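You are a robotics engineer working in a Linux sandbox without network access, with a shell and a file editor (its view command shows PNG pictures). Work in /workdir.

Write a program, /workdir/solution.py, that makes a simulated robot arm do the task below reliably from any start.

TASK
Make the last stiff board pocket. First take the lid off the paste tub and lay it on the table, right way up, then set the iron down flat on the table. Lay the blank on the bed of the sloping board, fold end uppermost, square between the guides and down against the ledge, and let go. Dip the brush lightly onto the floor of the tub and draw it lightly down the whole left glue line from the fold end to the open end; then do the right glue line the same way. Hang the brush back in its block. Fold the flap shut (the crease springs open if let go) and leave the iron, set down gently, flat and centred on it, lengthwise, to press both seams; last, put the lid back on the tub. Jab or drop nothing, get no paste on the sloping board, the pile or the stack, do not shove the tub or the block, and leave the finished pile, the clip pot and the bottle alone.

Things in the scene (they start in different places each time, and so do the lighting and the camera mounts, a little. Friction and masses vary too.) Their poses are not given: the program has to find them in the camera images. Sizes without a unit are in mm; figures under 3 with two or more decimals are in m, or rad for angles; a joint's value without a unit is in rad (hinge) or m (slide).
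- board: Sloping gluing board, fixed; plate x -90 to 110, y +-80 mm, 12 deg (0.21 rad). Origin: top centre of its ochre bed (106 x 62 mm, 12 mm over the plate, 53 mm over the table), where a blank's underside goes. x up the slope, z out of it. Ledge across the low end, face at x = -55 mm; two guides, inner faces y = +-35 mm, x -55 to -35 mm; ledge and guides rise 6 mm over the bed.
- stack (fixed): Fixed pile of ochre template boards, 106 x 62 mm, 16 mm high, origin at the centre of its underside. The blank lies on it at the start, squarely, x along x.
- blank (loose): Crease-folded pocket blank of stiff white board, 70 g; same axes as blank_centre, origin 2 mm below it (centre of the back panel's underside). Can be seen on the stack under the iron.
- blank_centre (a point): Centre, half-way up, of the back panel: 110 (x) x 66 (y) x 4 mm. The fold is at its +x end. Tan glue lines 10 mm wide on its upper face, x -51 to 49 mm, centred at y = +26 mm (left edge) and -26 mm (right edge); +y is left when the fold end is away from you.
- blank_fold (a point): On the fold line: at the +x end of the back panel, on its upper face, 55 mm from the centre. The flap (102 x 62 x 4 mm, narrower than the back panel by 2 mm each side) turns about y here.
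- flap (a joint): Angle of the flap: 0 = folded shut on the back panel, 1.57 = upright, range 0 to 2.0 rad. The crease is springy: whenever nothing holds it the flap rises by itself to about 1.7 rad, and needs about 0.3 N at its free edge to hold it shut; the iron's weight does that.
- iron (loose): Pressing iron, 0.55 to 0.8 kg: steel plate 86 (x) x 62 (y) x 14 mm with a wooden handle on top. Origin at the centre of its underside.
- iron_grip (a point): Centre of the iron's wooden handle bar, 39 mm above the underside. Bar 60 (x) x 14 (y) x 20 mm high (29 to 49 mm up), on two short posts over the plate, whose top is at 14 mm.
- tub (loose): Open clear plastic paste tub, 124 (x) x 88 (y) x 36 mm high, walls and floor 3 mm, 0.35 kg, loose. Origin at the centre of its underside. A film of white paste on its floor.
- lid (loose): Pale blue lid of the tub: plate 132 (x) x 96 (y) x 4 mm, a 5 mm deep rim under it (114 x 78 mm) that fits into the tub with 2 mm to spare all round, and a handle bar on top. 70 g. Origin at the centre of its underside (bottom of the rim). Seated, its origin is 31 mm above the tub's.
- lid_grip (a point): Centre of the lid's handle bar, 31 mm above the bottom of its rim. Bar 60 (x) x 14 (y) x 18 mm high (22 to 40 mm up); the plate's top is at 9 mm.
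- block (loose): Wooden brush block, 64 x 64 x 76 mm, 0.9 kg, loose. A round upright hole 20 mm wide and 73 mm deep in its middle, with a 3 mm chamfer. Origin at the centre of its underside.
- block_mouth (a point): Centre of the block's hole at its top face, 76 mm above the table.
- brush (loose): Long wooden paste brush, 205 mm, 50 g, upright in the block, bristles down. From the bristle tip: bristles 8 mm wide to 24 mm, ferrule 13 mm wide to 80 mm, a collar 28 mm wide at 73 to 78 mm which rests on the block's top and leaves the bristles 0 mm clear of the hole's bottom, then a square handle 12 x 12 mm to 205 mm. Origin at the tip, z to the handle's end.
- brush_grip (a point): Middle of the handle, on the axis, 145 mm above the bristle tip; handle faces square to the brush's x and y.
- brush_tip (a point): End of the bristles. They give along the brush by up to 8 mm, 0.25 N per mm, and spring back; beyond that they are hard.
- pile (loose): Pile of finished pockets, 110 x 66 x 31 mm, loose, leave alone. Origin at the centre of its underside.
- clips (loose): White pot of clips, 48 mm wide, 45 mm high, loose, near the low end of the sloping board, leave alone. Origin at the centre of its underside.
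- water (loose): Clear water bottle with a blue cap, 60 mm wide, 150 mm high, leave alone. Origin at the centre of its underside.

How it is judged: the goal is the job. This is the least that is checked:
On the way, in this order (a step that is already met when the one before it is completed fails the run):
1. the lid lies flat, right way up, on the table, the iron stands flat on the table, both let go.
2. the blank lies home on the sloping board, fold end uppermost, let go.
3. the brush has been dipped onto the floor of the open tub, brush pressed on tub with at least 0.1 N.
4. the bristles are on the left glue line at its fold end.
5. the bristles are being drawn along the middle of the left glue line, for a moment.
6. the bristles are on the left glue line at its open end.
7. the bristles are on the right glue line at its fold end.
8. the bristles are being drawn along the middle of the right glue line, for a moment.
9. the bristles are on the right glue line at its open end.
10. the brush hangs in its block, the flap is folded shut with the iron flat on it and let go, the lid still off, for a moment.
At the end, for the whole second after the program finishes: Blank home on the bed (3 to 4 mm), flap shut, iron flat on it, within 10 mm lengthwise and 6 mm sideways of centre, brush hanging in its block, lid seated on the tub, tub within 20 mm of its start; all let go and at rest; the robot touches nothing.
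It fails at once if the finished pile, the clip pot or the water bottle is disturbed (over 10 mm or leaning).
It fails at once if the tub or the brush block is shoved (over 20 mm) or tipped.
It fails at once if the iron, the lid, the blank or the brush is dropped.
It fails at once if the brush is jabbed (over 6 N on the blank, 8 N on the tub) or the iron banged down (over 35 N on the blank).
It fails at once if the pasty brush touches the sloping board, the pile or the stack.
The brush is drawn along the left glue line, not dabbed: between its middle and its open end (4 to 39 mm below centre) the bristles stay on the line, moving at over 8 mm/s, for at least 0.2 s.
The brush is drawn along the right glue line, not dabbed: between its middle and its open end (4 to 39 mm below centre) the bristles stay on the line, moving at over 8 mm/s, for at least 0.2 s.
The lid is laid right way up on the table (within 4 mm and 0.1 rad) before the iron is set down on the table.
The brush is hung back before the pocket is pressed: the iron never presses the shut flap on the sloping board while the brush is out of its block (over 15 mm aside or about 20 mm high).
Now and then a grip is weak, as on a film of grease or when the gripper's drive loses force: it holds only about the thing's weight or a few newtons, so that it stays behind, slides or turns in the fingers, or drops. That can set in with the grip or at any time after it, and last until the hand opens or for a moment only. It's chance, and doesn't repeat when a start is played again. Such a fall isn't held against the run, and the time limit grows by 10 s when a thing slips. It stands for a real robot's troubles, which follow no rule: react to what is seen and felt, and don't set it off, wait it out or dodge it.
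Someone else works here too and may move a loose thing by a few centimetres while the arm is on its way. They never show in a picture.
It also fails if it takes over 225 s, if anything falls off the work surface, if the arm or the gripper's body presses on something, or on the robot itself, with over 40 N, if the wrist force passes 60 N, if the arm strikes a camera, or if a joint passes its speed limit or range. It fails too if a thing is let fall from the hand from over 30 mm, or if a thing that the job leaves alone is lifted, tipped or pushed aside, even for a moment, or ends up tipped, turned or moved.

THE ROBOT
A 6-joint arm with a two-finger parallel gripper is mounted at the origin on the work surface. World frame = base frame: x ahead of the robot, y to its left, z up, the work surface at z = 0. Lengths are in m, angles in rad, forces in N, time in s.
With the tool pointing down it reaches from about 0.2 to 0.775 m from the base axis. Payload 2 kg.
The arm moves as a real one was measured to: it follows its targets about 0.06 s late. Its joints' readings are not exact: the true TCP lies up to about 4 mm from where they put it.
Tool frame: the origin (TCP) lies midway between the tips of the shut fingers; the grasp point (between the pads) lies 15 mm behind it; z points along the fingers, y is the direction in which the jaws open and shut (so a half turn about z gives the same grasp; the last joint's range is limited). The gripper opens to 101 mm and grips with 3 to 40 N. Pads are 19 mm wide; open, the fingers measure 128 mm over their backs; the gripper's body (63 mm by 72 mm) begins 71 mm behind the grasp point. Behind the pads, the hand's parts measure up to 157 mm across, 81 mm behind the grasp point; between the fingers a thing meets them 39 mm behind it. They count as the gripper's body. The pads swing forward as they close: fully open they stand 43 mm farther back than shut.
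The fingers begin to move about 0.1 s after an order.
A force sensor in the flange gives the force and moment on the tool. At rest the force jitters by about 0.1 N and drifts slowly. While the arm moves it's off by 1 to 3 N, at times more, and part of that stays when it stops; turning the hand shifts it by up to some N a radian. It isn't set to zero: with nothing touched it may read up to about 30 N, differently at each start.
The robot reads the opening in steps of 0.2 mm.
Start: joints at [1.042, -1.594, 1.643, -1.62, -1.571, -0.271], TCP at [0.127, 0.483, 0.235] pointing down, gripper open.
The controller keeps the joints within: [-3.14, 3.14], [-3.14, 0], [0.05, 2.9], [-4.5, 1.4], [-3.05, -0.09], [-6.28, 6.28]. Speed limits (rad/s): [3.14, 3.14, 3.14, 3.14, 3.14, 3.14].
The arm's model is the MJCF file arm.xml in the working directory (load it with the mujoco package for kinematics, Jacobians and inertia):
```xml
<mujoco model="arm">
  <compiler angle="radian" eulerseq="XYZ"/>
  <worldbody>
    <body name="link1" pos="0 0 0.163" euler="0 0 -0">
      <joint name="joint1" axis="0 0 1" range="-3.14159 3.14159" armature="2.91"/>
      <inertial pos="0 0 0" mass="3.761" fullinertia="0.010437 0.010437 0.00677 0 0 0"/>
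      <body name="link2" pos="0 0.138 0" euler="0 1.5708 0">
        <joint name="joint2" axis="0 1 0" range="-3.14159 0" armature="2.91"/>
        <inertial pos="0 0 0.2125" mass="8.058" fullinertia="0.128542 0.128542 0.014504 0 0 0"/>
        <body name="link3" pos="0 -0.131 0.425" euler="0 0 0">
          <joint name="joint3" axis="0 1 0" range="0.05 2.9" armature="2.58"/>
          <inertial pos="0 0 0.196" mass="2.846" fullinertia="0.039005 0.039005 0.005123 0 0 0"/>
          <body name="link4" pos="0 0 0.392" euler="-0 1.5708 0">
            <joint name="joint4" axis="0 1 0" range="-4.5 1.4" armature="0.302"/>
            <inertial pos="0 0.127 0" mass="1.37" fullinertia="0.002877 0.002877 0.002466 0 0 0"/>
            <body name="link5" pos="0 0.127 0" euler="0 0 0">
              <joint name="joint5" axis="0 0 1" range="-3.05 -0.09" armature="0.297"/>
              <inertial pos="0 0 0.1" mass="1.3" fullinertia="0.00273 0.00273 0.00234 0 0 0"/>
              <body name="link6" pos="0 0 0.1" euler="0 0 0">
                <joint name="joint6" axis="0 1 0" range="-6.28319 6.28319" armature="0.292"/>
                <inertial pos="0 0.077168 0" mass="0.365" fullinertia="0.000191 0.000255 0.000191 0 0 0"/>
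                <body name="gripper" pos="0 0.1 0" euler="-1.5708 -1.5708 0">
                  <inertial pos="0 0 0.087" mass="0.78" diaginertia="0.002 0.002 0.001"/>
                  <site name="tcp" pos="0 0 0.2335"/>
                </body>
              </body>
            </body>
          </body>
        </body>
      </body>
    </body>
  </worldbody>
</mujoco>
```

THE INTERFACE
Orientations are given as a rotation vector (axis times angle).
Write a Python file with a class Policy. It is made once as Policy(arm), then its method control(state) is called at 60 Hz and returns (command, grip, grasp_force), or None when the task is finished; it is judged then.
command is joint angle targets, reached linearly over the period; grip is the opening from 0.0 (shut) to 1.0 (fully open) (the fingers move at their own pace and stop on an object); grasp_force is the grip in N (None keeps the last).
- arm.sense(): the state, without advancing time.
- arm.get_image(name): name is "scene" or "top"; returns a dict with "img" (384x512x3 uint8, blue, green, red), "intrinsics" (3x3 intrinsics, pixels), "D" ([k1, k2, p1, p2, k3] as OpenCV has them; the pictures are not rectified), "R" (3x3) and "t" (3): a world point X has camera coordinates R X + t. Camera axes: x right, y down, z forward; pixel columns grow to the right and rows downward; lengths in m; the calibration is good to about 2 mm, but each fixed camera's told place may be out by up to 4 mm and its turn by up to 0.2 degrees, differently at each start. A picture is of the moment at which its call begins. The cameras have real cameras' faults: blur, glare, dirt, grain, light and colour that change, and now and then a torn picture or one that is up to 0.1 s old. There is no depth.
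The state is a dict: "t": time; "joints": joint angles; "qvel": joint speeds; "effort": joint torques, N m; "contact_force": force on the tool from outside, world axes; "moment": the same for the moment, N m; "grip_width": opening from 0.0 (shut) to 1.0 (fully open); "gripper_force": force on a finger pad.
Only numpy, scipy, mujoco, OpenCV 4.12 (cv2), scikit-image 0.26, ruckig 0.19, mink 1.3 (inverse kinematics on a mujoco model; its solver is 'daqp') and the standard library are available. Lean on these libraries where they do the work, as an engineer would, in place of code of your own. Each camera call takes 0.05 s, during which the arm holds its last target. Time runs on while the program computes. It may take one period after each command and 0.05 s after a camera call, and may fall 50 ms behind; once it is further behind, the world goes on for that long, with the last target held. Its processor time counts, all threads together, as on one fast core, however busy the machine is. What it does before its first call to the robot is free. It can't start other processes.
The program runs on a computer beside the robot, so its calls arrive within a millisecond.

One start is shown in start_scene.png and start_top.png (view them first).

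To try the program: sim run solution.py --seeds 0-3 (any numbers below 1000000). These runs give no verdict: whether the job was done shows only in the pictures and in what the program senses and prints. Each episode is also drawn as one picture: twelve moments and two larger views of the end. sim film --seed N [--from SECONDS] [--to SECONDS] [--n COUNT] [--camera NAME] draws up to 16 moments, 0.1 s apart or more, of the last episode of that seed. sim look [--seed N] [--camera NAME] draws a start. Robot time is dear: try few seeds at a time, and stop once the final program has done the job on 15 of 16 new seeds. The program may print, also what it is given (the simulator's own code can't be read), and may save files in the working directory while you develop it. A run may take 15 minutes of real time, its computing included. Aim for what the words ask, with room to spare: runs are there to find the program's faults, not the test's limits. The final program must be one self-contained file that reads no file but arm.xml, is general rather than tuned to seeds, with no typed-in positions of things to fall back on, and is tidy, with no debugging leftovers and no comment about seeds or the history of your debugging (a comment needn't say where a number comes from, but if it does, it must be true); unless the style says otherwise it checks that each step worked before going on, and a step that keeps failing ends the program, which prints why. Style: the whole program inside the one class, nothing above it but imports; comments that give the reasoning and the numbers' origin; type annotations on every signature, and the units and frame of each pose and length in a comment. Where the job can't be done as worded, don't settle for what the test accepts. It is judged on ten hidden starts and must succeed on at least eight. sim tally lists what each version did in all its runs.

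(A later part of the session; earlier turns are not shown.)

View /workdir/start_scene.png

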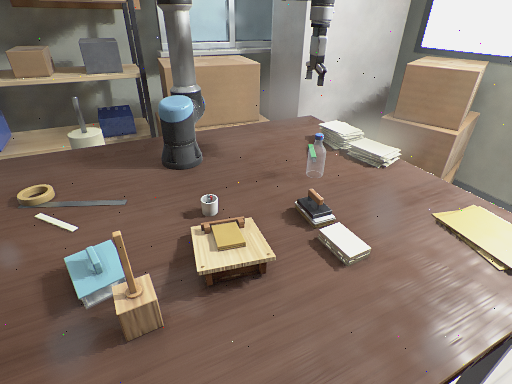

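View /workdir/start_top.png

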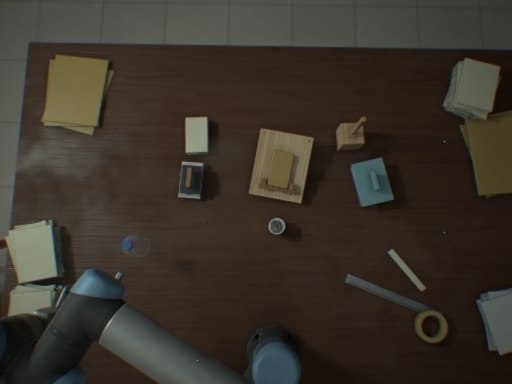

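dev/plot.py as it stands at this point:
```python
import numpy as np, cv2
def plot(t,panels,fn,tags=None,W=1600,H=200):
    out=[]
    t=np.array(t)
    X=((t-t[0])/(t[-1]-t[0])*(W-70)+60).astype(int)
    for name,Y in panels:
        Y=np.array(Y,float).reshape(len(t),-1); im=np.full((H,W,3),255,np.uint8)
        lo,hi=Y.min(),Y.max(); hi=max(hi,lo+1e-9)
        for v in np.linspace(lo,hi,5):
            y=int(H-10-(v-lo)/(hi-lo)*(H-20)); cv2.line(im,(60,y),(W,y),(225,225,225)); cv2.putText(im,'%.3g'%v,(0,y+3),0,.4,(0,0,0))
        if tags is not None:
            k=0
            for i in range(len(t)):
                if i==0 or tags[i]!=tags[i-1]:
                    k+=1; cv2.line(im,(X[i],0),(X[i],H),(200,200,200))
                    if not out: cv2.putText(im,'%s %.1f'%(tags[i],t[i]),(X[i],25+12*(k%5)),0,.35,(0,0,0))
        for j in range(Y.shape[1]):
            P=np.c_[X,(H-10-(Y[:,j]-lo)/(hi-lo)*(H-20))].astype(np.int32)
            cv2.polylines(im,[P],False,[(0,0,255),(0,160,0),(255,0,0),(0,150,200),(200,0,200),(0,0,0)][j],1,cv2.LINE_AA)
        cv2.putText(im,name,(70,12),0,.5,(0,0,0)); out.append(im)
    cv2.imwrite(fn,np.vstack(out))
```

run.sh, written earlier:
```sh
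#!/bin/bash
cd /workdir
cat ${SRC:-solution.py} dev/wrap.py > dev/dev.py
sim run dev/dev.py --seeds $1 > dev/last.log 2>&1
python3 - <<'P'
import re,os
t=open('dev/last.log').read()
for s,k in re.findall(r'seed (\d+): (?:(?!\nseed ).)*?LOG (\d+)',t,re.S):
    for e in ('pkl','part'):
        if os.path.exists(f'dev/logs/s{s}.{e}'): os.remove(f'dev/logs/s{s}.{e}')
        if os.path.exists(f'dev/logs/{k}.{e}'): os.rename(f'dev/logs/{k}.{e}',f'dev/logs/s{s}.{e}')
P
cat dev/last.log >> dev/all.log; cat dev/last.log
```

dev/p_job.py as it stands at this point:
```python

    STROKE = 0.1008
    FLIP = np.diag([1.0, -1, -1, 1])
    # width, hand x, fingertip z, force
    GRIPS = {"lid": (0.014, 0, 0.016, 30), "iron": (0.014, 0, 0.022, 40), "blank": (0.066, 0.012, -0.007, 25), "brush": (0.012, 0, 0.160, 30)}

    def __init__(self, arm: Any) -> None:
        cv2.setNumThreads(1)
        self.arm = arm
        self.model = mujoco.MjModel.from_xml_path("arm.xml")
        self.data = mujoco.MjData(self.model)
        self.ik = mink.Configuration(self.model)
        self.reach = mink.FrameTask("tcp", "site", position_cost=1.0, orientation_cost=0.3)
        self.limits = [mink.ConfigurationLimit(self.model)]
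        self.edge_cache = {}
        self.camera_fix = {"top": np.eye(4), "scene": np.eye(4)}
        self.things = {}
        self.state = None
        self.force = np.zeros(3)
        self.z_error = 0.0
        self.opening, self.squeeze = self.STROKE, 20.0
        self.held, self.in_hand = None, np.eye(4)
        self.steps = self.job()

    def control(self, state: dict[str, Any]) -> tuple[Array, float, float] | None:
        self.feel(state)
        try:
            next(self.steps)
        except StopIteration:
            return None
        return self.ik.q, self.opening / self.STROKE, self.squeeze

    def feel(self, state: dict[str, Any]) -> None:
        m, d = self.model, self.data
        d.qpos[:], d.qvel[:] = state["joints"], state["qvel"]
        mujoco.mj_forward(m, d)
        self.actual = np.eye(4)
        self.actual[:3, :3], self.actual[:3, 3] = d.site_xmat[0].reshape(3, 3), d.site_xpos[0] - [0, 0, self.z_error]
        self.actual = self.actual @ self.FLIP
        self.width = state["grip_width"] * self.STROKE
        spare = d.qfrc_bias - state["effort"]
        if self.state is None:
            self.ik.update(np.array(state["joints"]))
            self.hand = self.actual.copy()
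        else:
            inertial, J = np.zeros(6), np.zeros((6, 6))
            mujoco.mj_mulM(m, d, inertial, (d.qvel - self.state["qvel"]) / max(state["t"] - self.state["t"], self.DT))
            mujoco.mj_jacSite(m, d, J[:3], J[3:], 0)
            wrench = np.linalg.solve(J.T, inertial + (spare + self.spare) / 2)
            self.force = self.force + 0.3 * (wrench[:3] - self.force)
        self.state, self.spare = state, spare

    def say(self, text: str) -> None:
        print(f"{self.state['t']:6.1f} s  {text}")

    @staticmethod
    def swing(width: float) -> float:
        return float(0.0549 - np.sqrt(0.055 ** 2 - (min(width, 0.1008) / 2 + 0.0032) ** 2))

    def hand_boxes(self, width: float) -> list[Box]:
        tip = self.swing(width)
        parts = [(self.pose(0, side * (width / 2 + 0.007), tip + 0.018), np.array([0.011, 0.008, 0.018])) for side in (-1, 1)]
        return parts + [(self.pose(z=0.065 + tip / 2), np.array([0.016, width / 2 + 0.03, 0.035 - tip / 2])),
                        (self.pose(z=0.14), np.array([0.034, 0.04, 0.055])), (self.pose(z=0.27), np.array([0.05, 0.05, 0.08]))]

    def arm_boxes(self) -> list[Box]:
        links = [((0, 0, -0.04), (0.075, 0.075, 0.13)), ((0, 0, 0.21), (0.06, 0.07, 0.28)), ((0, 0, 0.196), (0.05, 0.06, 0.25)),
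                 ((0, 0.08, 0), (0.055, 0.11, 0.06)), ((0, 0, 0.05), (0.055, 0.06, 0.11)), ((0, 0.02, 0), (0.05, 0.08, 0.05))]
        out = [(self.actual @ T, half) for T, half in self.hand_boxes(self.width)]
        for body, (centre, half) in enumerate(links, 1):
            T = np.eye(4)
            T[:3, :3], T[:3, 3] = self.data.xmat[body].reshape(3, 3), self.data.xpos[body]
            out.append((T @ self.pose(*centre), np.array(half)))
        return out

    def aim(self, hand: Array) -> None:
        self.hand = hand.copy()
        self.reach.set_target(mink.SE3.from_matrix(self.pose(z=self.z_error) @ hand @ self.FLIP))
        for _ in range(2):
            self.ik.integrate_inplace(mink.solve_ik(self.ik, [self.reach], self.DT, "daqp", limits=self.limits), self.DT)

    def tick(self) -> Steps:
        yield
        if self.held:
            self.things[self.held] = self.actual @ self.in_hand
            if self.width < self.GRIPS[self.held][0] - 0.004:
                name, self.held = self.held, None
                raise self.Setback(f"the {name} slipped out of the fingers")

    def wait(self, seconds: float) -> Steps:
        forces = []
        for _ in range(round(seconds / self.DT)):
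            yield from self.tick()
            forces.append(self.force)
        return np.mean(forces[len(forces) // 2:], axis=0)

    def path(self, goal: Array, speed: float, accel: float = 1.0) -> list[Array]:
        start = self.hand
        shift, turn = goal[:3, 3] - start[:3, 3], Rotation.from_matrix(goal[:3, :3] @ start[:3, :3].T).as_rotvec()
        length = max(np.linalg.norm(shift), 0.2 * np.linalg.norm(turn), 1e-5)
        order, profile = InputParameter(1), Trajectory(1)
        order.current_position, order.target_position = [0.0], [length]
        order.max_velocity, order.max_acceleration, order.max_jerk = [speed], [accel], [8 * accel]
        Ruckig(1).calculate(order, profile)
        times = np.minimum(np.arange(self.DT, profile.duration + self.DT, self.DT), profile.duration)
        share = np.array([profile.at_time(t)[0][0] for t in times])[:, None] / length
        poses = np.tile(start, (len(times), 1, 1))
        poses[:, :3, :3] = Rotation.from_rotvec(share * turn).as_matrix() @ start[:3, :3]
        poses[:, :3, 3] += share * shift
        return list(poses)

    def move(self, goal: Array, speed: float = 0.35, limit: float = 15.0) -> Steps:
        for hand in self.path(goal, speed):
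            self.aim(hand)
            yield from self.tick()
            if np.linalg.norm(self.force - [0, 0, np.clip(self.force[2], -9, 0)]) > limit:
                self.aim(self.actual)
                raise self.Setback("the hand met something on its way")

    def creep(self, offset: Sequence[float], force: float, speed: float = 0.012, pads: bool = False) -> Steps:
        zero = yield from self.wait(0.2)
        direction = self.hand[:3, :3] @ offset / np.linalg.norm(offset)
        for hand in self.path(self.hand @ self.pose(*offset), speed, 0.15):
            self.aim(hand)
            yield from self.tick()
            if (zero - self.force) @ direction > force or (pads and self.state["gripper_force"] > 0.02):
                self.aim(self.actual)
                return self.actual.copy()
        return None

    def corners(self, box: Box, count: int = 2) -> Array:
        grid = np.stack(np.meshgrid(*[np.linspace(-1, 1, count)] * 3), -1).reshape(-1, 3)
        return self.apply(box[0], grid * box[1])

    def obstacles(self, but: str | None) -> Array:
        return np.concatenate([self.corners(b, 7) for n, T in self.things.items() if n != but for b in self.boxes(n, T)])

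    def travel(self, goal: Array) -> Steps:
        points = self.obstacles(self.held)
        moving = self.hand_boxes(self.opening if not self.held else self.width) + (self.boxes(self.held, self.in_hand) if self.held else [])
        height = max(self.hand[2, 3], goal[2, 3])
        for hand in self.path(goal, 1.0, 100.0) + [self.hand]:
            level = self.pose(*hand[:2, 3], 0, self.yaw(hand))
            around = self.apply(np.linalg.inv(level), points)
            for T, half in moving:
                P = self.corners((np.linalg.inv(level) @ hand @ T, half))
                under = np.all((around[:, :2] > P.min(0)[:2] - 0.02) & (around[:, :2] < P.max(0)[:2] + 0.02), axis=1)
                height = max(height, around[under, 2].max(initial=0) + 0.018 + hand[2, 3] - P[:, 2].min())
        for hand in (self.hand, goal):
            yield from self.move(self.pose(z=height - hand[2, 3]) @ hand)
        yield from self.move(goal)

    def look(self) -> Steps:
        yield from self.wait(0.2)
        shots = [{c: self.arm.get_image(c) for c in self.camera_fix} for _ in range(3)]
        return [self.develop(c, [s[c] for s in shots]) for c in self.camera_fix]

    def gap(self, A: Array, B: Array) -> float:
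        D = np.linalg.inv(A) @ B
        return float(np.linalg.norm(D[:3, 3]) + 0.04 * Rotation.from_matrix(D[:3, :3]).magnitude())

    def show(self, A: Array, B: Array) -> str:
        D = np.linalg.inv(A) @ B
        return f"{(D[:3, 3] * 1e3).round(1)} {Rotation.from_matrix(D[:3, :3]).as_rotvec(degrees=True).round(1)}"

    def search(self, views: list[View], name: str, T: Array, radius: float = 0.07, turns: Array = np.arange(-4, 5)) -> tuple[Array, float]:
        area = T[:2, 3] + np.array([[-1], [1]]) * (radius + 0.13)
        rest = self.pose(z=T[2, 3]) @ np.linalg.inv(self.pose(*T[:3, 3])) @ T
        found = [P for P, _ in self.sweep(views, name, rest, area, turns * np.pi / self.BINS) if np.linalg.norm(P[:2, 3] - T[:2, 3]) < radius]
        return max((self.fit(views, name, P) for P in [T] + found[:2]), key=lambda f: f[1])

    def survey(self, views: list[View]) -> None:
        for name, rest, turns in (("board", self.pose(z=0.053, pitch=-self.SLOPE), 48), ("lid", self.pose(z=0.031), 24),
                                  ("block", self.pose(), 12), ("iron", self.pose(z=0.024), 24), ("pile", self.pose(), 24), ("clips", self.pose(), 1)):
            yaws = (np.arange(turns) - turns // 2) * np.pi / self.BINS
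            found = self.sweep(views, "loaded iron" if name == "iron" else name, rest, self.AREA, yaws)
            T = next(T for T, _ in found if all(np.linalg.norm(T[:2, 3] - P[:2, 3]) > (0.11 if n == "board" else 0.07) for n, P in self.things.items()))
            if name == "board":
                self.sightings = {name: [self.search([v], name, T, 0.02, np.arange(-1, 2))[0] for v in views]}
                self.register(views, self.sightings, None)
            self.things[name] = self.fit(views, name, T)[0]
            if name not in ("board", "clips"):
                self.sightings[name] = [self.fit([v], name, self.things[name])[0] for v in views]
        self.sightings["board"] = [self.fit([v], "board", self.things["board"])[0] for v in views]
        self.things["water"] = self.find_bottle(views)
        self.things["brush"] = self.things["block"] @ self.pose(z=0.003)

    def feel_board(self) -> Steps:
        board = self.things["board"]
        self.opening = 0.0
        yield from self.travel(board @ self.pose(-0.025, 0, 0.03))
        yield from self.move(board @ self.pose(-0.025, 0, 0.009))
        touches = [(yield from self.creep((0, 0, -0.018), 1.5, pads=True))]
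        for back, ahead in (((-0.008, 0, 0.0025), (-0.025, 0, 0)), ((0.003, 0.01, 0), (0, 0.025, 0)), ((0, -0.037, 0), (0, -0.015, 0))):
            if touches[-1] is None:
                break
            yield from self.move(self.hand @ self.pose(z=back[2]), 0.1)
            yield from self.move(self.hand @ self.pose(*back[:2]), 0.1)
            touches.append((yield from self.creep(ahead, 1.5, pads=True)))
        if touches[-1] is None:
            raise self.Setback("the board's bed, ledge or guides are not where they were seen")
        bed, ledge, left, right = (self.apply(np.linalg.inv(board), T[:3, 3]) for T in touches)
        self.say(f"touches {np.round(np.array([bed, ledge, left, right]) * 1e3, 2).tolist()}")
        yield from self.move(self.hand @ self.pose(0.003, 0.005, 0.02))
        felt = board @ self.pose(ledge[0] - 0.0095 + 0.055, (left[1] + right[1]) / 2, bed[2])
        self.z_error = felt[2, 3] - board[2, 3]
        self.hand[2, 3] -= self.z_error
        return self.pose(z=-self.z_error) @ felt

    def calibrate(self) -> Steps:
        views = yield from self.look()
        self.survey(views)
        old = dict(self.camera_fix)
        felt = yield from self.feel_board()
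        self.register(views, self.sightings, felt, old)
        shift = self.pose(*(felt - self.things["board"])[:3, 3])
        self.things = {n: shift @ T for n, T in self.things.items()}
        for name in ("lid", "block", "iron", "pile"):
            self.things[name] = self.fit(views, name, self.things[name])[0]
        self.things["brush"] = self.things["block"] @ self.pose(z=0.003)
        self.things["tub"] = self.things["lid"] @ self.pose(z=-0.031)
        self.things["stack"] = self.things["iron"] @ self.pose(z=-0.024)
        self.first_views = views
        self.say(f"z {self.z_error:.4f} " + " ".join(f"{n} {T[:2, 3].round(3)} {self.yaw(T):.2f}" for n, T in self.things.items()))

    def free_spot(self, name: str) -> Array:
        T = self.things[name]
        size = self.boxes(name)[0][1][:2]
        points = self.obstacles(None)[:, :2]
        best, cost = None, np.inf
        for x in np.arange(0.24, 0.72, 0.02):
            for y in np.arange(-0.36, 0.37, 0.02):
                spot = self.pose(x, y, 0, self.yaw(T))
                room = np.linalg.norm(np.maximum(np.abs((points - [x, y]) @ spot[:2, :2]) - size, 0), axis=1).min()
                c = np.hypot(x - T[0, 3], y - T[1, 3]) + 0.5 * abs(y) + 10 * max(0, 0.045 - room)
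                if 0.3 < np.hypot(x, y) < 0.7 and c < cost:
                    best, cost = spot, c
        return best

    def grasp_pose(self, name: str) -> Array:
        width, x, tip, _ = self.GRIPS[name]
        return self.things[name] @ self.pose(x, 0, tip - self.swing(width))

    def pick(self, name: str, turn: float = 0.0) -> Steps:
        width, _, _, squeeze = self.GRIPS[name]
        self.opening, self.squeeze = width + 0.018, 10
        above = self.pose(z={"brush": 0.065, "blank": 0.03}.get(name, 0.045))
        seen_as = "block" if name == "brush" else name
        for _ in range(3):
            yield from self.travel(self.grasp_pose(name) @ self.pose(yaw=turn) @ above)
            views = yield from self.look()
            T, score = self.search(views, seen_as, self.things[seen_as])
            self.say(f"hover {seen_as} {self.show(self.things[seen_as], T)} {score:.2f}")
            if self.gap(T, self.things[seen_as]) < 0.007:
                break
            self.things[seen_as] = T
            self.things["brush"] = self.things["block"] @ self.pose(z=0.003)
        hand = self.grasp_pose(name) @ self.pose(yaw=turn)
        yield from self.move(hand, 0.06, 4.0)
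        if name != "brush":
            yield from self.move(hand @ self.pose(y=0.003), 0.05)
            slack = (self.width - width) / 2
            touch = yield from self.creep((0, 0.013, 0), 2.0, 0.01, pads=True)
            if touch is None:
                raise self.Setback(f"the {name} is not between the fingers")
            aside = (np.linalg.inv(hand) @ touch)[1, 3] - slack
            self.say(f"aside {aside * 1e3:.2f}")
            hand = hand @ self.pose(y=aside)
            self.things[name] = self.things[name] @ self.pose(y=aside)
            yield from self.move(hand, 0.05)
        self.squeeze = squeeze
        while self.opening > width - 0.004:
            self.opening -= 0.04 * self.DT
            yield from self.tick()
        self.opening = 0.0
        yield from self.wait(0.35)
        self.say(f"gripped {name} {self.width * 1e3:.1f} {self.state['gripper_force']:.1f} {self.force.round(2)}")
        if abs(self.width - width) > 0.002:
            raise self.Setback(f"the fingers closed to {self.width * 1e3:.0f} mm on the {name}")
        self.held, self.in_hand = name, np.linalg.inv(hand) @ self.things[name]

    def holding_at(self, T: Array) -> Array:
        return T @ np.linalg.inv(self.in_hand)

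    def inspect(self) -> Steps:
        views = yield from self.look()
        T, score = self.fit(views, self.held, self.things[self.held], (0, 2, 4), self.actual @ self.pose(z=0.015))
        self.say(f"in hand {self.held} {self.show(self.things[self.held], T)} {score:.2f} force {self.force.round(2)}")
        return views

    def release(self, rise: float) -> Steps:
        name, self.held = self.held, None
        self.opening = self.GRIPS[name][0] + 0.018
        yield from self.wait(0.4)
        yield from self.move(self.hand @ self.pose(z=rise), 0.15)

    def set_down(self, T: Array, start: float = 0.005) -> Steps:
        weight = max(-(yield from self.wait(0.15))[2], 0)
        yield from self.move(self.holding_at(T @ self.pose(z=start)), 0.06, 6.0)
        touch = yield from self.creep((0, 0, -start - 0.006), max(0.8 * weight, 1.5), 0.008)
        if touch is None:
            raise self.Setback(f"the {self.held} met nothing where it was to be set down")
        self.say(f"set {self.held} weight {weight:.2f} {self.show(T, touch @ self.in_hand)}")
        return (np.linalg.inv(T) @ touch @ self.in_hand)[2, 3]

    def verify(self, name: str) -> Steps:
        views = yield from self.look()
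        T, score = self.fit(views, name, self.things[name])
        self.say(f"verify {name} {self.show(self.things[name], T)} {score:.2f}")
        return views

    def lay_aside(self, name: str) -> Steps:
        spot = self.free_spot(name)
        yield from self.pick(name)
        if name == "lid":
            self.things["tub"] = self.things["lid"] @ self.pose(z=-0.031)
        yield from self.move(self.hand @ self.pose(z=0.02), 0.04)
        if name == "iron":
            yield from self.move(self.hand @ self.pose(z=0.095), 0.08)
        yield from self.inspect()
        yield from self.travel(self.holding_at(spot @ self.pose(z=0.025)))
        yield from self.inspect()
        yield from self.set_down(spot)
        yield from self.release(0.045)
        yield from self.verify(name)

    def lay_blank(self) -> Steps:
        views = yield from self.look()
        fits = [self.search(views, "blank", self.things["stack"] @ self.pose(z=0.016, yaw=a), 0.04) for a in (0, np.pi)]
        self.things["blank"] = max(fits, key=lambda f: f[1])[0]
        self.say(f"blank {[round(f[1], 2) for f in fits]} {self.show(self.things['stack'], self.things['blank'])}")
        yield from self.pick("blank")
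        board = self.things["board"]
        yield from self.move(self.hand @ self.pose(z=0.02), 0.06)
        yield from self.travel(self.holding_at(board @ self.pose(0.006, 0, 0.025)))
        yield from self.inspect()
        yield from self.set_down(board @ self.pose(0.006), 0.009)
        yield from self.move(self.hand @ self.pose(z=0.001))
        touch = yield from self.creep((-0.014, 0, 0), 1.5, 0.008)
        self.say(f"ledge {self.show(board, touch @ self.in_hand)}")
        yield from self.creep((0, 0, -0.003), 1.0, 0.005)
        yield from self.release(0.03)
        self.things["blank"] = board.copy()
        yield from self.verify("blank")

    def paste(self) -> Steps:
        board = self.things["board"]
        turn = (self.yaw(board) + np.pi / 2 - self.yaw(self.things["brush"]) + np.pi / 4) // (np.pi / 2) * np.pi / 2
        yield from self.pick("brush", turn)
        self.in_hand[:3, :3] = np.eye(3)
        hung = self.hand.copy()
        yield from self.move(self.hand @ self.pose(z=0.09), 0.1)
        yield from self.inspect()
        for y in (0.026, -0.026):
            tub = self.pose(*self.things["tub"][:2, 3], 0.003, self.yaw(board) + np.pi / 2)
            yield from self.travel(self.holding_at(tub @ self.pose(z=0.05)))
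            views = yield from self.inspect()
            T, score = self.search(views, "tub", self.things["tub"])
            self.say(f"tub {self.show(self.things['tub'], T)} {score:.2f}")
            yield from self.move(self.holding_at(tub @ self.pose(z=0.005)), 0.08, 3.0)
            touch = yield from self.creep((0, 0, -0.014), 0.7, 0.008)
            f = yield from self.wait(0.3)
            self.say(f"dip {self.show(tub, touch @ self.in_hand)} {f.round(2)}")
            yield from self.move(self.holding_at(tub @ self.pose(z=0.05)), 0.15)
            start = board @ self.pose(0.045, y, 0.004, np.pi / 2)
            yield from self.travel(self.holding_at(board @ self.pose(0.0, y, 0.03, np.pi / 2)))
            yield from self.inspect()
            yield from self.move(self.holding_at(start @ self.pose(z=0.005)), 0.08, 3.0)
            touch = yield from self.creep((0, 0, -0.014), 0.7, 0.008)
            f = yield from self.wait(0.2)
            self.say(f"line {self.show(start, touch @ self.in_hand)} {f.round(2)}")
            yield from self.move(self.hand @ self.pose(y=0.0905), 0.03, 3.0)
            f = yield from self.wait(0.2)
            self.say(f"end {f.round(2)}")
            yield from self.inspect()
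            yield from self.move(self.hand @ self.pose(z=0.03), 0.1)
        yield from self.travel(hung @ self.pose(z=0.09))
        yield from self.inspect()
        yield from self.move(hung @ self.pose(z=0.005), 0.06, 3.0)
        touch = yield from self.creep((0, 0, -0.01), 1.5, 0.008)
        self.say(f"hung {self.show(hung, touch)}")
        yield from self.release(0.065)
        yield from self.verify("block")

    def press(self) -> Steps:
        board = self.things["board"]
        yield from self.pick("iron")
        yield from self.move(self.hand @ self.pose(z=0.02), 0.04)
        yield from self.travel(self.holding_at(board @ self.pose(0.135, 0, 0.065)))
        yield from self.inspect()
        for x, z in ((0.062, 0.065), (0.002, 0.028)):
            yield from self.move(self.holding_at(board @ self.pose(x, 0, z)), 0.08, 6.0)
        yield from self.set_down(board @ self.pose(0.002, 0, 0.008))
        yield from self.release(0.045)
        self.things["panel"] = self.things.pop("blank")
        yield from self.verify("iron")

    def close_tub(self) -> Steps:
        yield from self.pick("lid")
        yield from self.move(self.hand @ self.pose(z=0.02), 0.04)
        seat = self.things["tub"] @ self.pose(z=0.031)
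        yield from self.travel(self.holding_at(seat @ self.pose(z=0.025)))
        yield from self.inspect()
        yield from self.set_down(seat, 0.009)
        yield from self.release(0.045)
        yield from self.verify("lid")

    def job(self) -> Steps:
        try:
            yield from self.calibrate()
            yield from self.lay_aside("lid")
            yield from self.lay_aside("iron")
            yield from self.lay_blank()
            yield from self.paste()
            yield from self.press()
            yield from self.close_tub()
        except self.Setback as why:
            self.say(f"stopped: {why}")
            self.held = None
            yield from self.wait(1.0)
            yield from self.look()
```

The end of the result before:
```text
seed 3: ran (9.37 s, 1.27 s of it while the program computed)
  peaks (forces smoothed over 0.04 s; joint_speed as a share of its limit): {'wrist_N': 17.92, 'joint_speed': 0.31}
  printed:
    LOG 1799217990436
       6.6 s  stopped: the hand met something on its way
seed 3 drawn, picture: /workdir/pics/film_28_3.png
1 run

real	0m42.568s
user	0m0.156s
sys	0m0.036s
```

```bash
cd /workdir/dev; cat > lg.py <<'E'
import pickle,sys,numpy as np,os
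from plot import plot
def load(s):
    f='/workdir/dev/logs/s%s'%s
    if os.path.exists(f+'.pkl'): L,K,S=pickle.load(open(f+'.pkl','rb'))
    else:
        L,K,S=[],[],[]; h=open(f+'.part','rb')
        while True:
            try: a,b=pickle.load(h); L+=a;K+=b
            except EOFError: break
    return np.array(L),K,S
if __name__=='__main__':
    L,K,S=load(sys.argv[1]); a,b=map(float,sys.argv[2:4]); L=L[(L[:,0]>=a)&(L[:,0]<=b)]
    tags=[next((x[1][:12] for x in S[::-1] if x[0]<=t),'') for t in L[:,0]]
    plot(L[:,0],[('F',L[:,1:4]),('wrist',L[:,4:7]-L[0,4:7]),('M',L[:,7:10]-L[0,7:10]),('width',L[:,10]*1e3),('pad',L[:,11]),('p',L[:,12:15]-[L[0,12],L[0,13],0])],'/workdir/dev/a.png',tags)
E
python3 lg.py 3 0 10
```

View /workdir/dev/a.png

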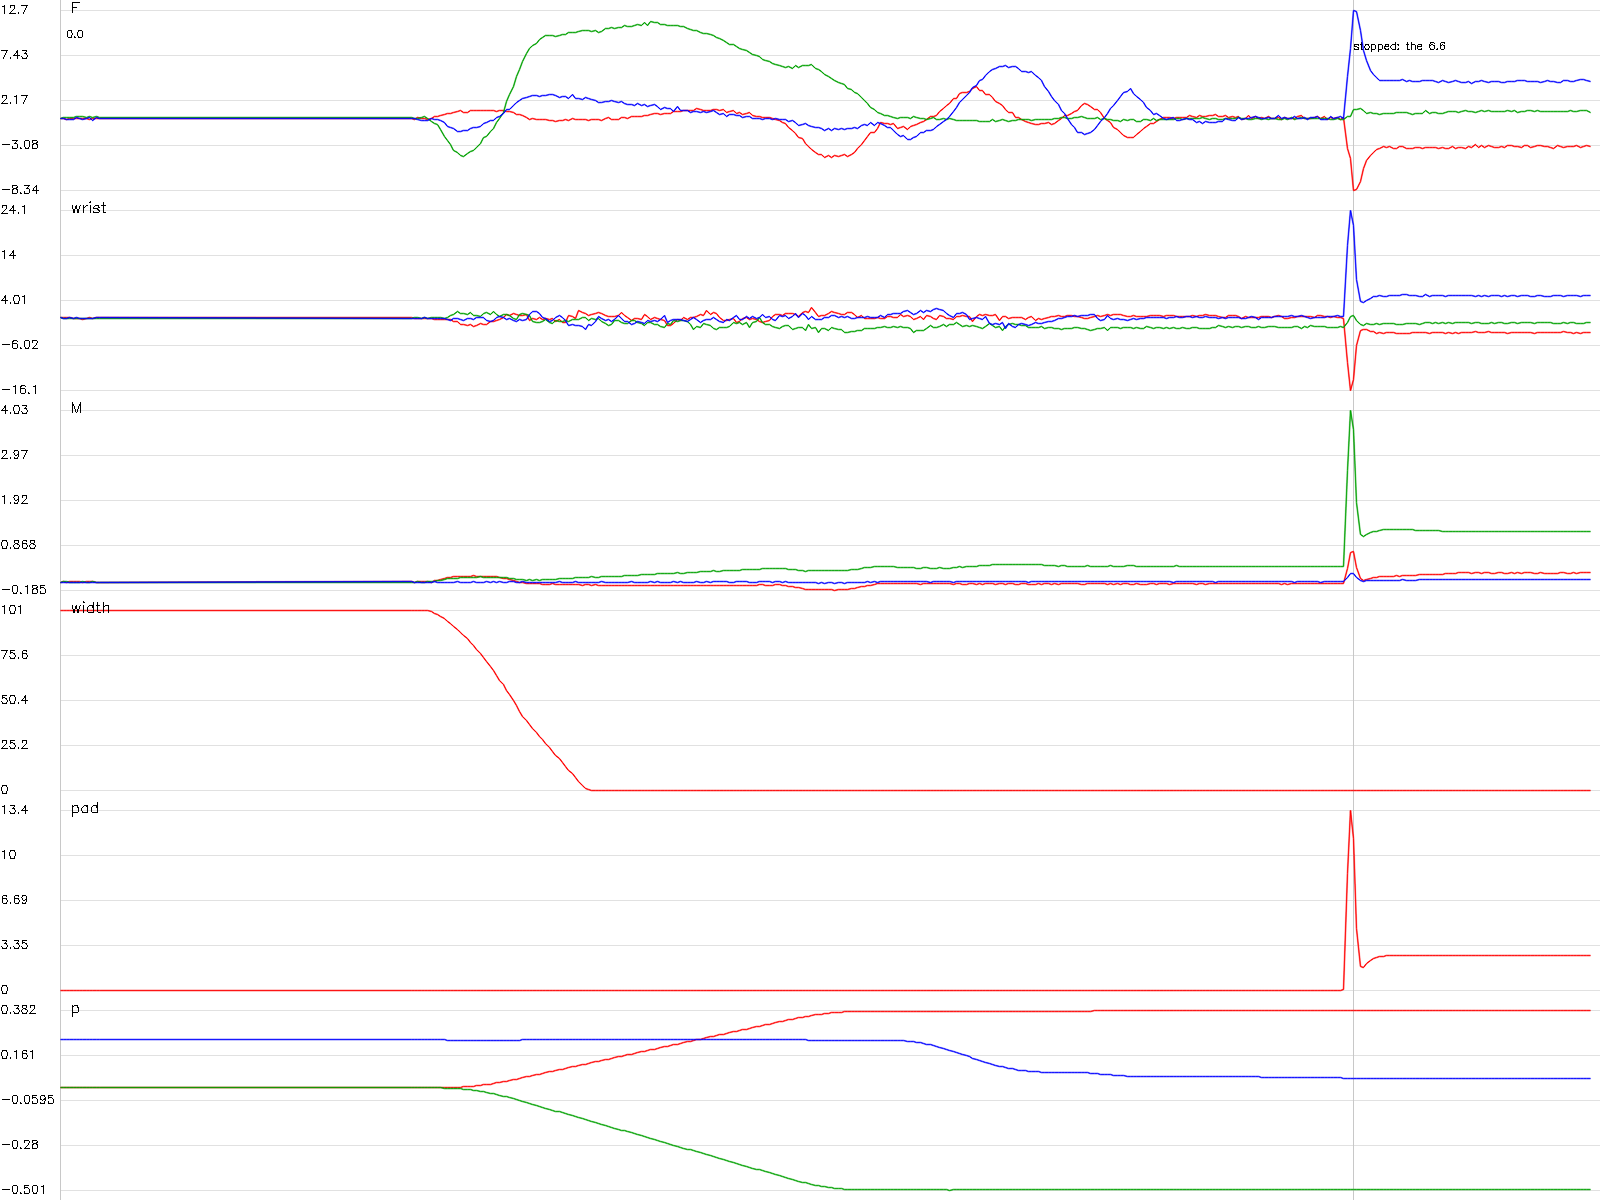

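```bash
cd /workdir/dev; python3 - <<'E'
from lg import *
np.set_printoptions(suppress=True,linewidth=200,precision=2)
L,K,S=load(3)
for l in L[(L[:,0]>6.45)&(L[:,0]<6.8)]: print(round(l[0],3),l[1:4],l[11].round(2),l[12:15]*1e3,l[15:18]*1e3)
import mujoco
L,I=pickle.load(open('exp1.pkl','rb'))
g=lambda k:np.array([l[k] for l in L])[:400]
m=mujoco.MjModel.from_xml_path('../arm.xml');d=mujoco.MjData(m)
q,v,e=g('joints'),g('qvel'),g('effort'); a=np.gradient(v,axis=0)*60
B=[];MA=[]
for i in range(400):
    d.qpos[:]=q[i];d.qvel[:]=v[i];mujoco.mj_forward(m,d);x=np.zeros(6);mujoco.mj_mulM(m,d,x,a[i]);B.append(d.qfrc_bias.copy());MA.append(x)
r=e-np.array(B)-np.array(MA);MA=np.array(MA)
for j in range(6):
    X=np.c_[v[:,j],a[:,j],np.tanh(v[:,j]/.01),np.ones(400)];c=np.linalg.lstsq(X,r[:,j])[0];print(j,c,r[:,j].std(),(r[:,j]-X@c).std(),abs(v[:,j]).max())
plot(np.arange(400),[('r',r),('v',v),('ma',MA),('dq',np.gradient(q,axis=0)*60-v)],'a.png')
E
```

View /workdir/dev/a.png

```text
6.467 [-0.03 -0.07 -0.04] 0.0 [509.44 -17.33  49.06] [509.63 -17.32  48.19]
6.483 [ 0.13 -0.03  0.16] 0.0 [509.48 -17.33  48.86] [509.67 -17.32  48.  ]
6.5 [-0.12 -0.07  0.19] 0.0 [509.53 -17.33  48.67] [509.71 -17.32  47.8 ]
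6.517 [ 0.13 -0.08  0.07] 0.0 [509.57 -17.32  48.47] [509.75 -17.32  47.61]
6.533 [-3.48  0.23  4.9 ] 8.69 [509.62 -17.35  48.3 ] [509.62 -17.35  48.31]
6.55 [-4.69  0.29  8.24] 13.39 [509.66 -17.39  48.25] [509.61 -17.35  48.35]
6.567 [-8.34  1.11 12.68] 11.27 [509.65 -17.4   48.29] [509.65 -17.4   48.29]
6.583 [-8.26  1.05 12.55] 4.57 [509.61 -17.38  48.37] [509.65 -17.4   48.29]
6.6 [-7.33  1.16 10.3 ] 1.77 [509.61 -17.38  48.42] [509.65 -17.4   48.29]
6.617 [-5.86  0.92  7.96] 1.71 [509.61 -17.4   48.42] [509.65 -17.4   48.29]
6.633 [-4.94  0.61  6.8 ] 2.0 [509.6  -17.39  48.41] [509.65 -17.4   48.29]
6.65 [-4.34  0.74  5.66] 2.22 [509.61 -17.4   48.41] [509.65 -17.4   48.29]
6.667 [-3.92  0.55  5.15] 2.35 [509.61 -17.41  48.4 ] [509.65 -17.4   48.29]
6.683 [-3.64  0.62  4.8 ] 2.43 [509.61 -17.4   48.41] [509.65 -17.4   48.29]
6.7 [-3.5   0.5   4.45] 2.49 [509.61 -17.4   48.4 ] [509.65 -17.4   48.29]
6.717 [-3.27  0.55  4.5 ] 2.52 [509.6 -17.4  48.4] [509.65 -17.4   48.29]
6.733 [-3.4   0.59  4.51] 2.54 [509.61 -17.41  48.4 ] [509.65 -17.4   48.29]
6.75 [-3.29  0.65  4.44] 2.56 [509.61 -17.4   48.4 ] [509.65 -17.4   48.29]
6.767 [-3.52  0.57  4.4 ] 2.57 [509.61 -17.4   48.4 ] [509.65 -17.4   48.29]
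6.783 [-3.48  0.68  4.48] 2.58 [509.61 -17.4   48.4 ] [509.65 -17.4   48.29]
0 [ 2.88 -0.84 -0.01 -0.  ] 1.0175498645491805 0.07158637890203301 1.04262510155295
1 [ 2.96 -0.83 -0.   -0.08] 0.9433515953917027 0.09043850364600471 0.8130617388062082
2 [ 2.06 -0.56 -0.01  0.  ] 1.1018108027316438 0.08472362678396454 1.081830645157686
3 [ 0.28 -0.08 -0.    0.  ] 0.10121588202842514 0.02851317068585242 0.8982476896393083
4 [-1146.72    -0.21    11.5      0.01] 0.026617043065177946 0.026185232009434747 0.0016101752957789505
5 [ 0.3  -0.06 -0.01 -0.  ] 0.048325959440343194 0.02728316858693564 0.37490115368326205
```

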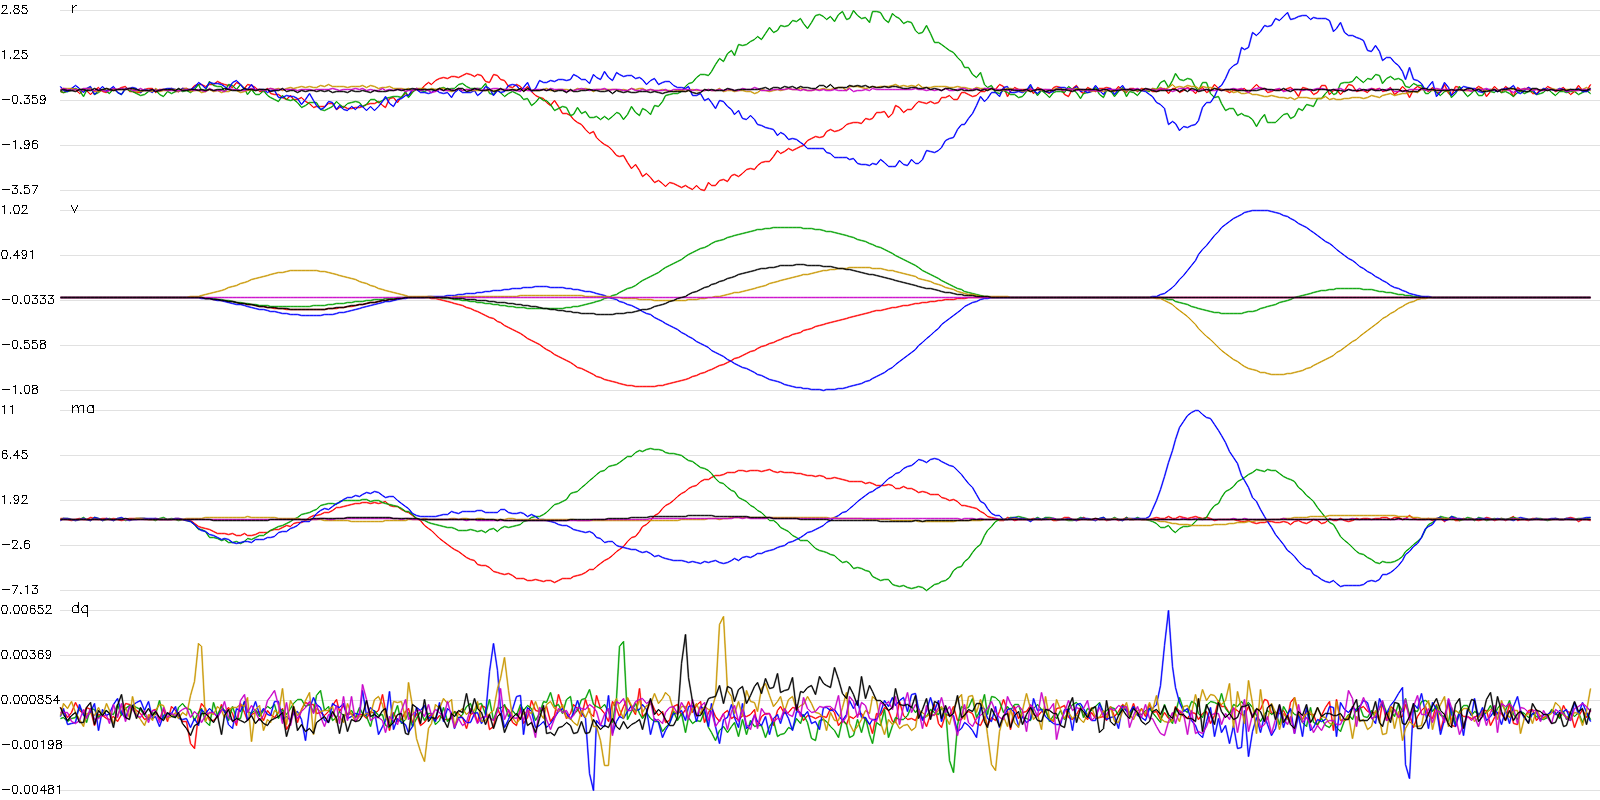

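```bash
cd /workdir/dev; python3 - <<'E'
s=open('p_job.py').read()
s=s.replace('''            inertial, J = np.zeros(6), np.zeros((6, 6))
            mujoco.mj_mulM(m, d, inertial, (d.qvel - self.state["qvel"]) / max(state["t"] - self.state["t"], self.DT))
            mujoco.mj_jacSite(m, d, J[:3], J[3:], 0)
            wrench = np.linalg.solve(J.T, inertial + (spare + self.spare) / 2)
''','''            inertial, J = np.zeros(6), np.zeros((6, 6))
            motion = np.stack([(d.qvel + self.state["qvel"]) / 2, (d.qvel - self.state["qvel"]) / max(state["t"] - self.state["t"], self.DT)], 1)
            mujoco.mj_mulM(m, d, inertial, motion[:, 1].copy())
            mujoco.mj_jacSite(m, d, J[:3], J[3:], 0)
            torque = inertial + (spare + self.spare) / 2
            if self.free_motion is not None:
                self.free_motion.append(np.c_[motion, torque])
            wrench = np.linalg.solve(J.T, torque + (self.drive * motion).sum(1))
''')
s=s.replace('''        self.z_error = 0.0
''','''        self.z_error = 0.0
        self.load = 0.0
        self.drive = np.zeros((6, 2))
        self.free_motion = []
''')
s=s.replace('''        yield from self.move(board @ self.pose(-0.025, 0, 0.009))
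        touches = [(yield from self.creep((0, 0, -0.018), 1.5, pads=True))]''','''        for joint, rows in enumerate(np.swapaxes(self.free_motion, 0, 1)):
            X = np.c_[rows[:, :2], np.ones(len(rows))]
            self.drive[joint] = np.linalg.solve(X.T @ X + 0.1 * np.eye(3), -X.T @ rows[:, 2])[:2]
        self.free_motion = None
        self.say(f"drive {self.drive.T.round(2).tolist()}")
        yield from self.move(board @ self.pose(-0.025, 0, 0.007))
        touches = [(yield from self.creep((0, 0, -0.016), 1.5, 0.006, pads=True))]''')
s=s.replace("self.creep(ahead, 1.5, pads=True)","self.creep(ahead, 1.5, 0.01, pads=True)")
s=s.replace('''        for hand in self.path(goal, speed):
            self.aim(hand)
            yield from self.tick()
            if np.linalg.norm(self.force - [0, 0, np.clip(self.force[2], -9, 0)]) > limit:''','''        shift = goal[:3, 3] - self.hand[:3, 3]
        direction = shift / max(np.linalg.norm(shift), 1e-4)
        for hand in self.path(goal, speed):
            self.aim(hand)
            yield from self.tick()
            if self.free_motion is None and -(self.force + [0, 0, self.load]) @ direction > limit:''')
s=s.replace('''        name, self.held = self.held, None
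        self.opening =''','''        name, self.held, self.load = self.held, None, 0.0
        self.opening =''')
s=s.replace('''        views = yield from self.look()
        T, score = self.fit(views, self.held''','''        self.load = max(-(yield from self.wait(0.25))[2], 0)
        views = yield from self.look()
        T, score = self.fit(views, self.held''')
s=s.replace("max(0.8 * weight, 1.5), 0.008)","max(0.8 * weight, 1.5), 0.005)")
open('p_job.py','w').write(s)
E
cat p_head.py p_vis.py p_job.py > base.py; time SRC=dev/base.py ./run.sh 3
```

```text
seed 3: ran (55.93 s, 2.47 s of it while the program computed)
  peaks (forces smoothed over 0.04 s; joint_speed as a share of its limit): {'wrist_N': 11.34, 'joint_speed': 0.31}
  printed:
    LOG 1799218092967
       5.3 s  drive [[2.87, 2.97, 2.04, 0.27, 0.23, 0.26], [-0.84, -0.83, -0.57, -0.08, -0.12, -0.07]]
      12.8 s  touches [[-25.0, -0.0, 0.67], [-47.51, -0.0, 3.17], [-44.51, 19.51, 3.17], [-44.51, -23.65, 3.17]]
      13.2 s  z 0.0002 board [ 0.532 -0.019] 0.03 lid [0.463 0.27 ] 0.02 block [0.641 0.225] -0.16 iron [ 0.501 -0.297] -0.25 pile [ 0.641 -0.213] -0.40 clips [ 0.387 -0.018] 0.05 water [0.304 0.393] 0.00 brush [0.641 0.225] -0.16 tub [0.463 0.27 ] 0.02 stack [ 0.501 -0.297] -0.25
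      15.5 s  hover lid [-1.2 -0.8  0. ] [ 0.   0.  -0.5] 0.79
      18.0 s  aside -0.97
      19.2 s  gripped lid 13.1 25.6 [-1.15 -0.1   3.32]
      20.4 s  in hand lid [-1.6  0.  -1.6] [-0.  -0.5 -0. ] 0.78 force [ 0.12  0.04 -0.9 ]
      22.8 s  in hand lid [ 0.1  0.  -1.9] [-0.  -0.4 -0. ] 0.85 force [ 0.28 -0.01 -0.71]
      25.1 s  set lid weight 0.84 [-0.   0.  -0.4] [0. 0. 0.]
      26.3 s  verify lid [ 1.5 -0.8  0. ] [-0.   0.   0.3] 0.81
      29.3 s  hover iron [-0.6 -0.   0. ] [ 0.   0.  -0.1] 0.70
      31.6 s  aside -2.30
      32.8 s  gripped iron 12.9 34.1 [-1.49  0.37  3.06]
      35.3 s  in hand iron [-7.1 -0.  -0.8] [-0.  3.  0.] 0.64 force [ 0.1  -0.18 -7.2 ]
      37.9 s  in hand iron [-10.7  -0.   -5.8] [-0.   2.4 -0. ] 0.72 force [ 0.1  -0.05 -7.29]
      40.0 s  set iron weight 7.20 [-0.5  0.3  0.3] [0.  0.1 0. ]
      41.2 s  verify iron [-1.4  2.2  0. ] [-0.  -0.   0.6] 0.73
      41.7 s  blank [np.float64(0.58), np.float64(0.46)] [ 6.4  2.8 16. ] [ 0.  0. -1.]
      43.7 s  hover blank [4.1 0.4 0. ] [0.  0.  1.8] 0.66
      45.6 s  aside -3.64
      46.9 s  gripped blank 65.1 24.7 [-2.97  2.52  7.82]
      50.2 s  in hand blank [-10.3   0.    2.6] [-0.   1.2 -0. ] 0.80 force [ 0.17  0.06 -0.88]
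      52.3 s  set blank weight 0.77 [-0.   0.   4.4] [-0.  0.  0.]
    Traceback (most recent call last):
      File "/workdir/dev/dev.py", line 691, in control
        try: out=super().control(state)
                 ~~~~~~~~~~~~~~~^^^^^^^
      File "/workdir/dev/dev.py", line 268, in control
        next(self.steps)
        ~~~~^^^^^^^^^^^^
      File "/workdir/dev/dev.py", line 665, in job
        yield from self.lay_blank()
      File "/workdir/dev/dev.py", line 592, in lay_blank
        self.say(f"ledge {self.show(board, touch @ self.in_hand)}")
                                           ~~~~~~^~~~~~~~~~~~~~
    ValueError: matmul: Input operand 0 does not have enough dimensions (has 0, gufunc core with signature (n?,k),(k,m?)->(n?,m?) requires 1)
seed 3 drawn, picture: /workdir/pics/film_29_3.png
1 run

real	2m49.808s
user	0m0.141s
sys	0m0.036s
```

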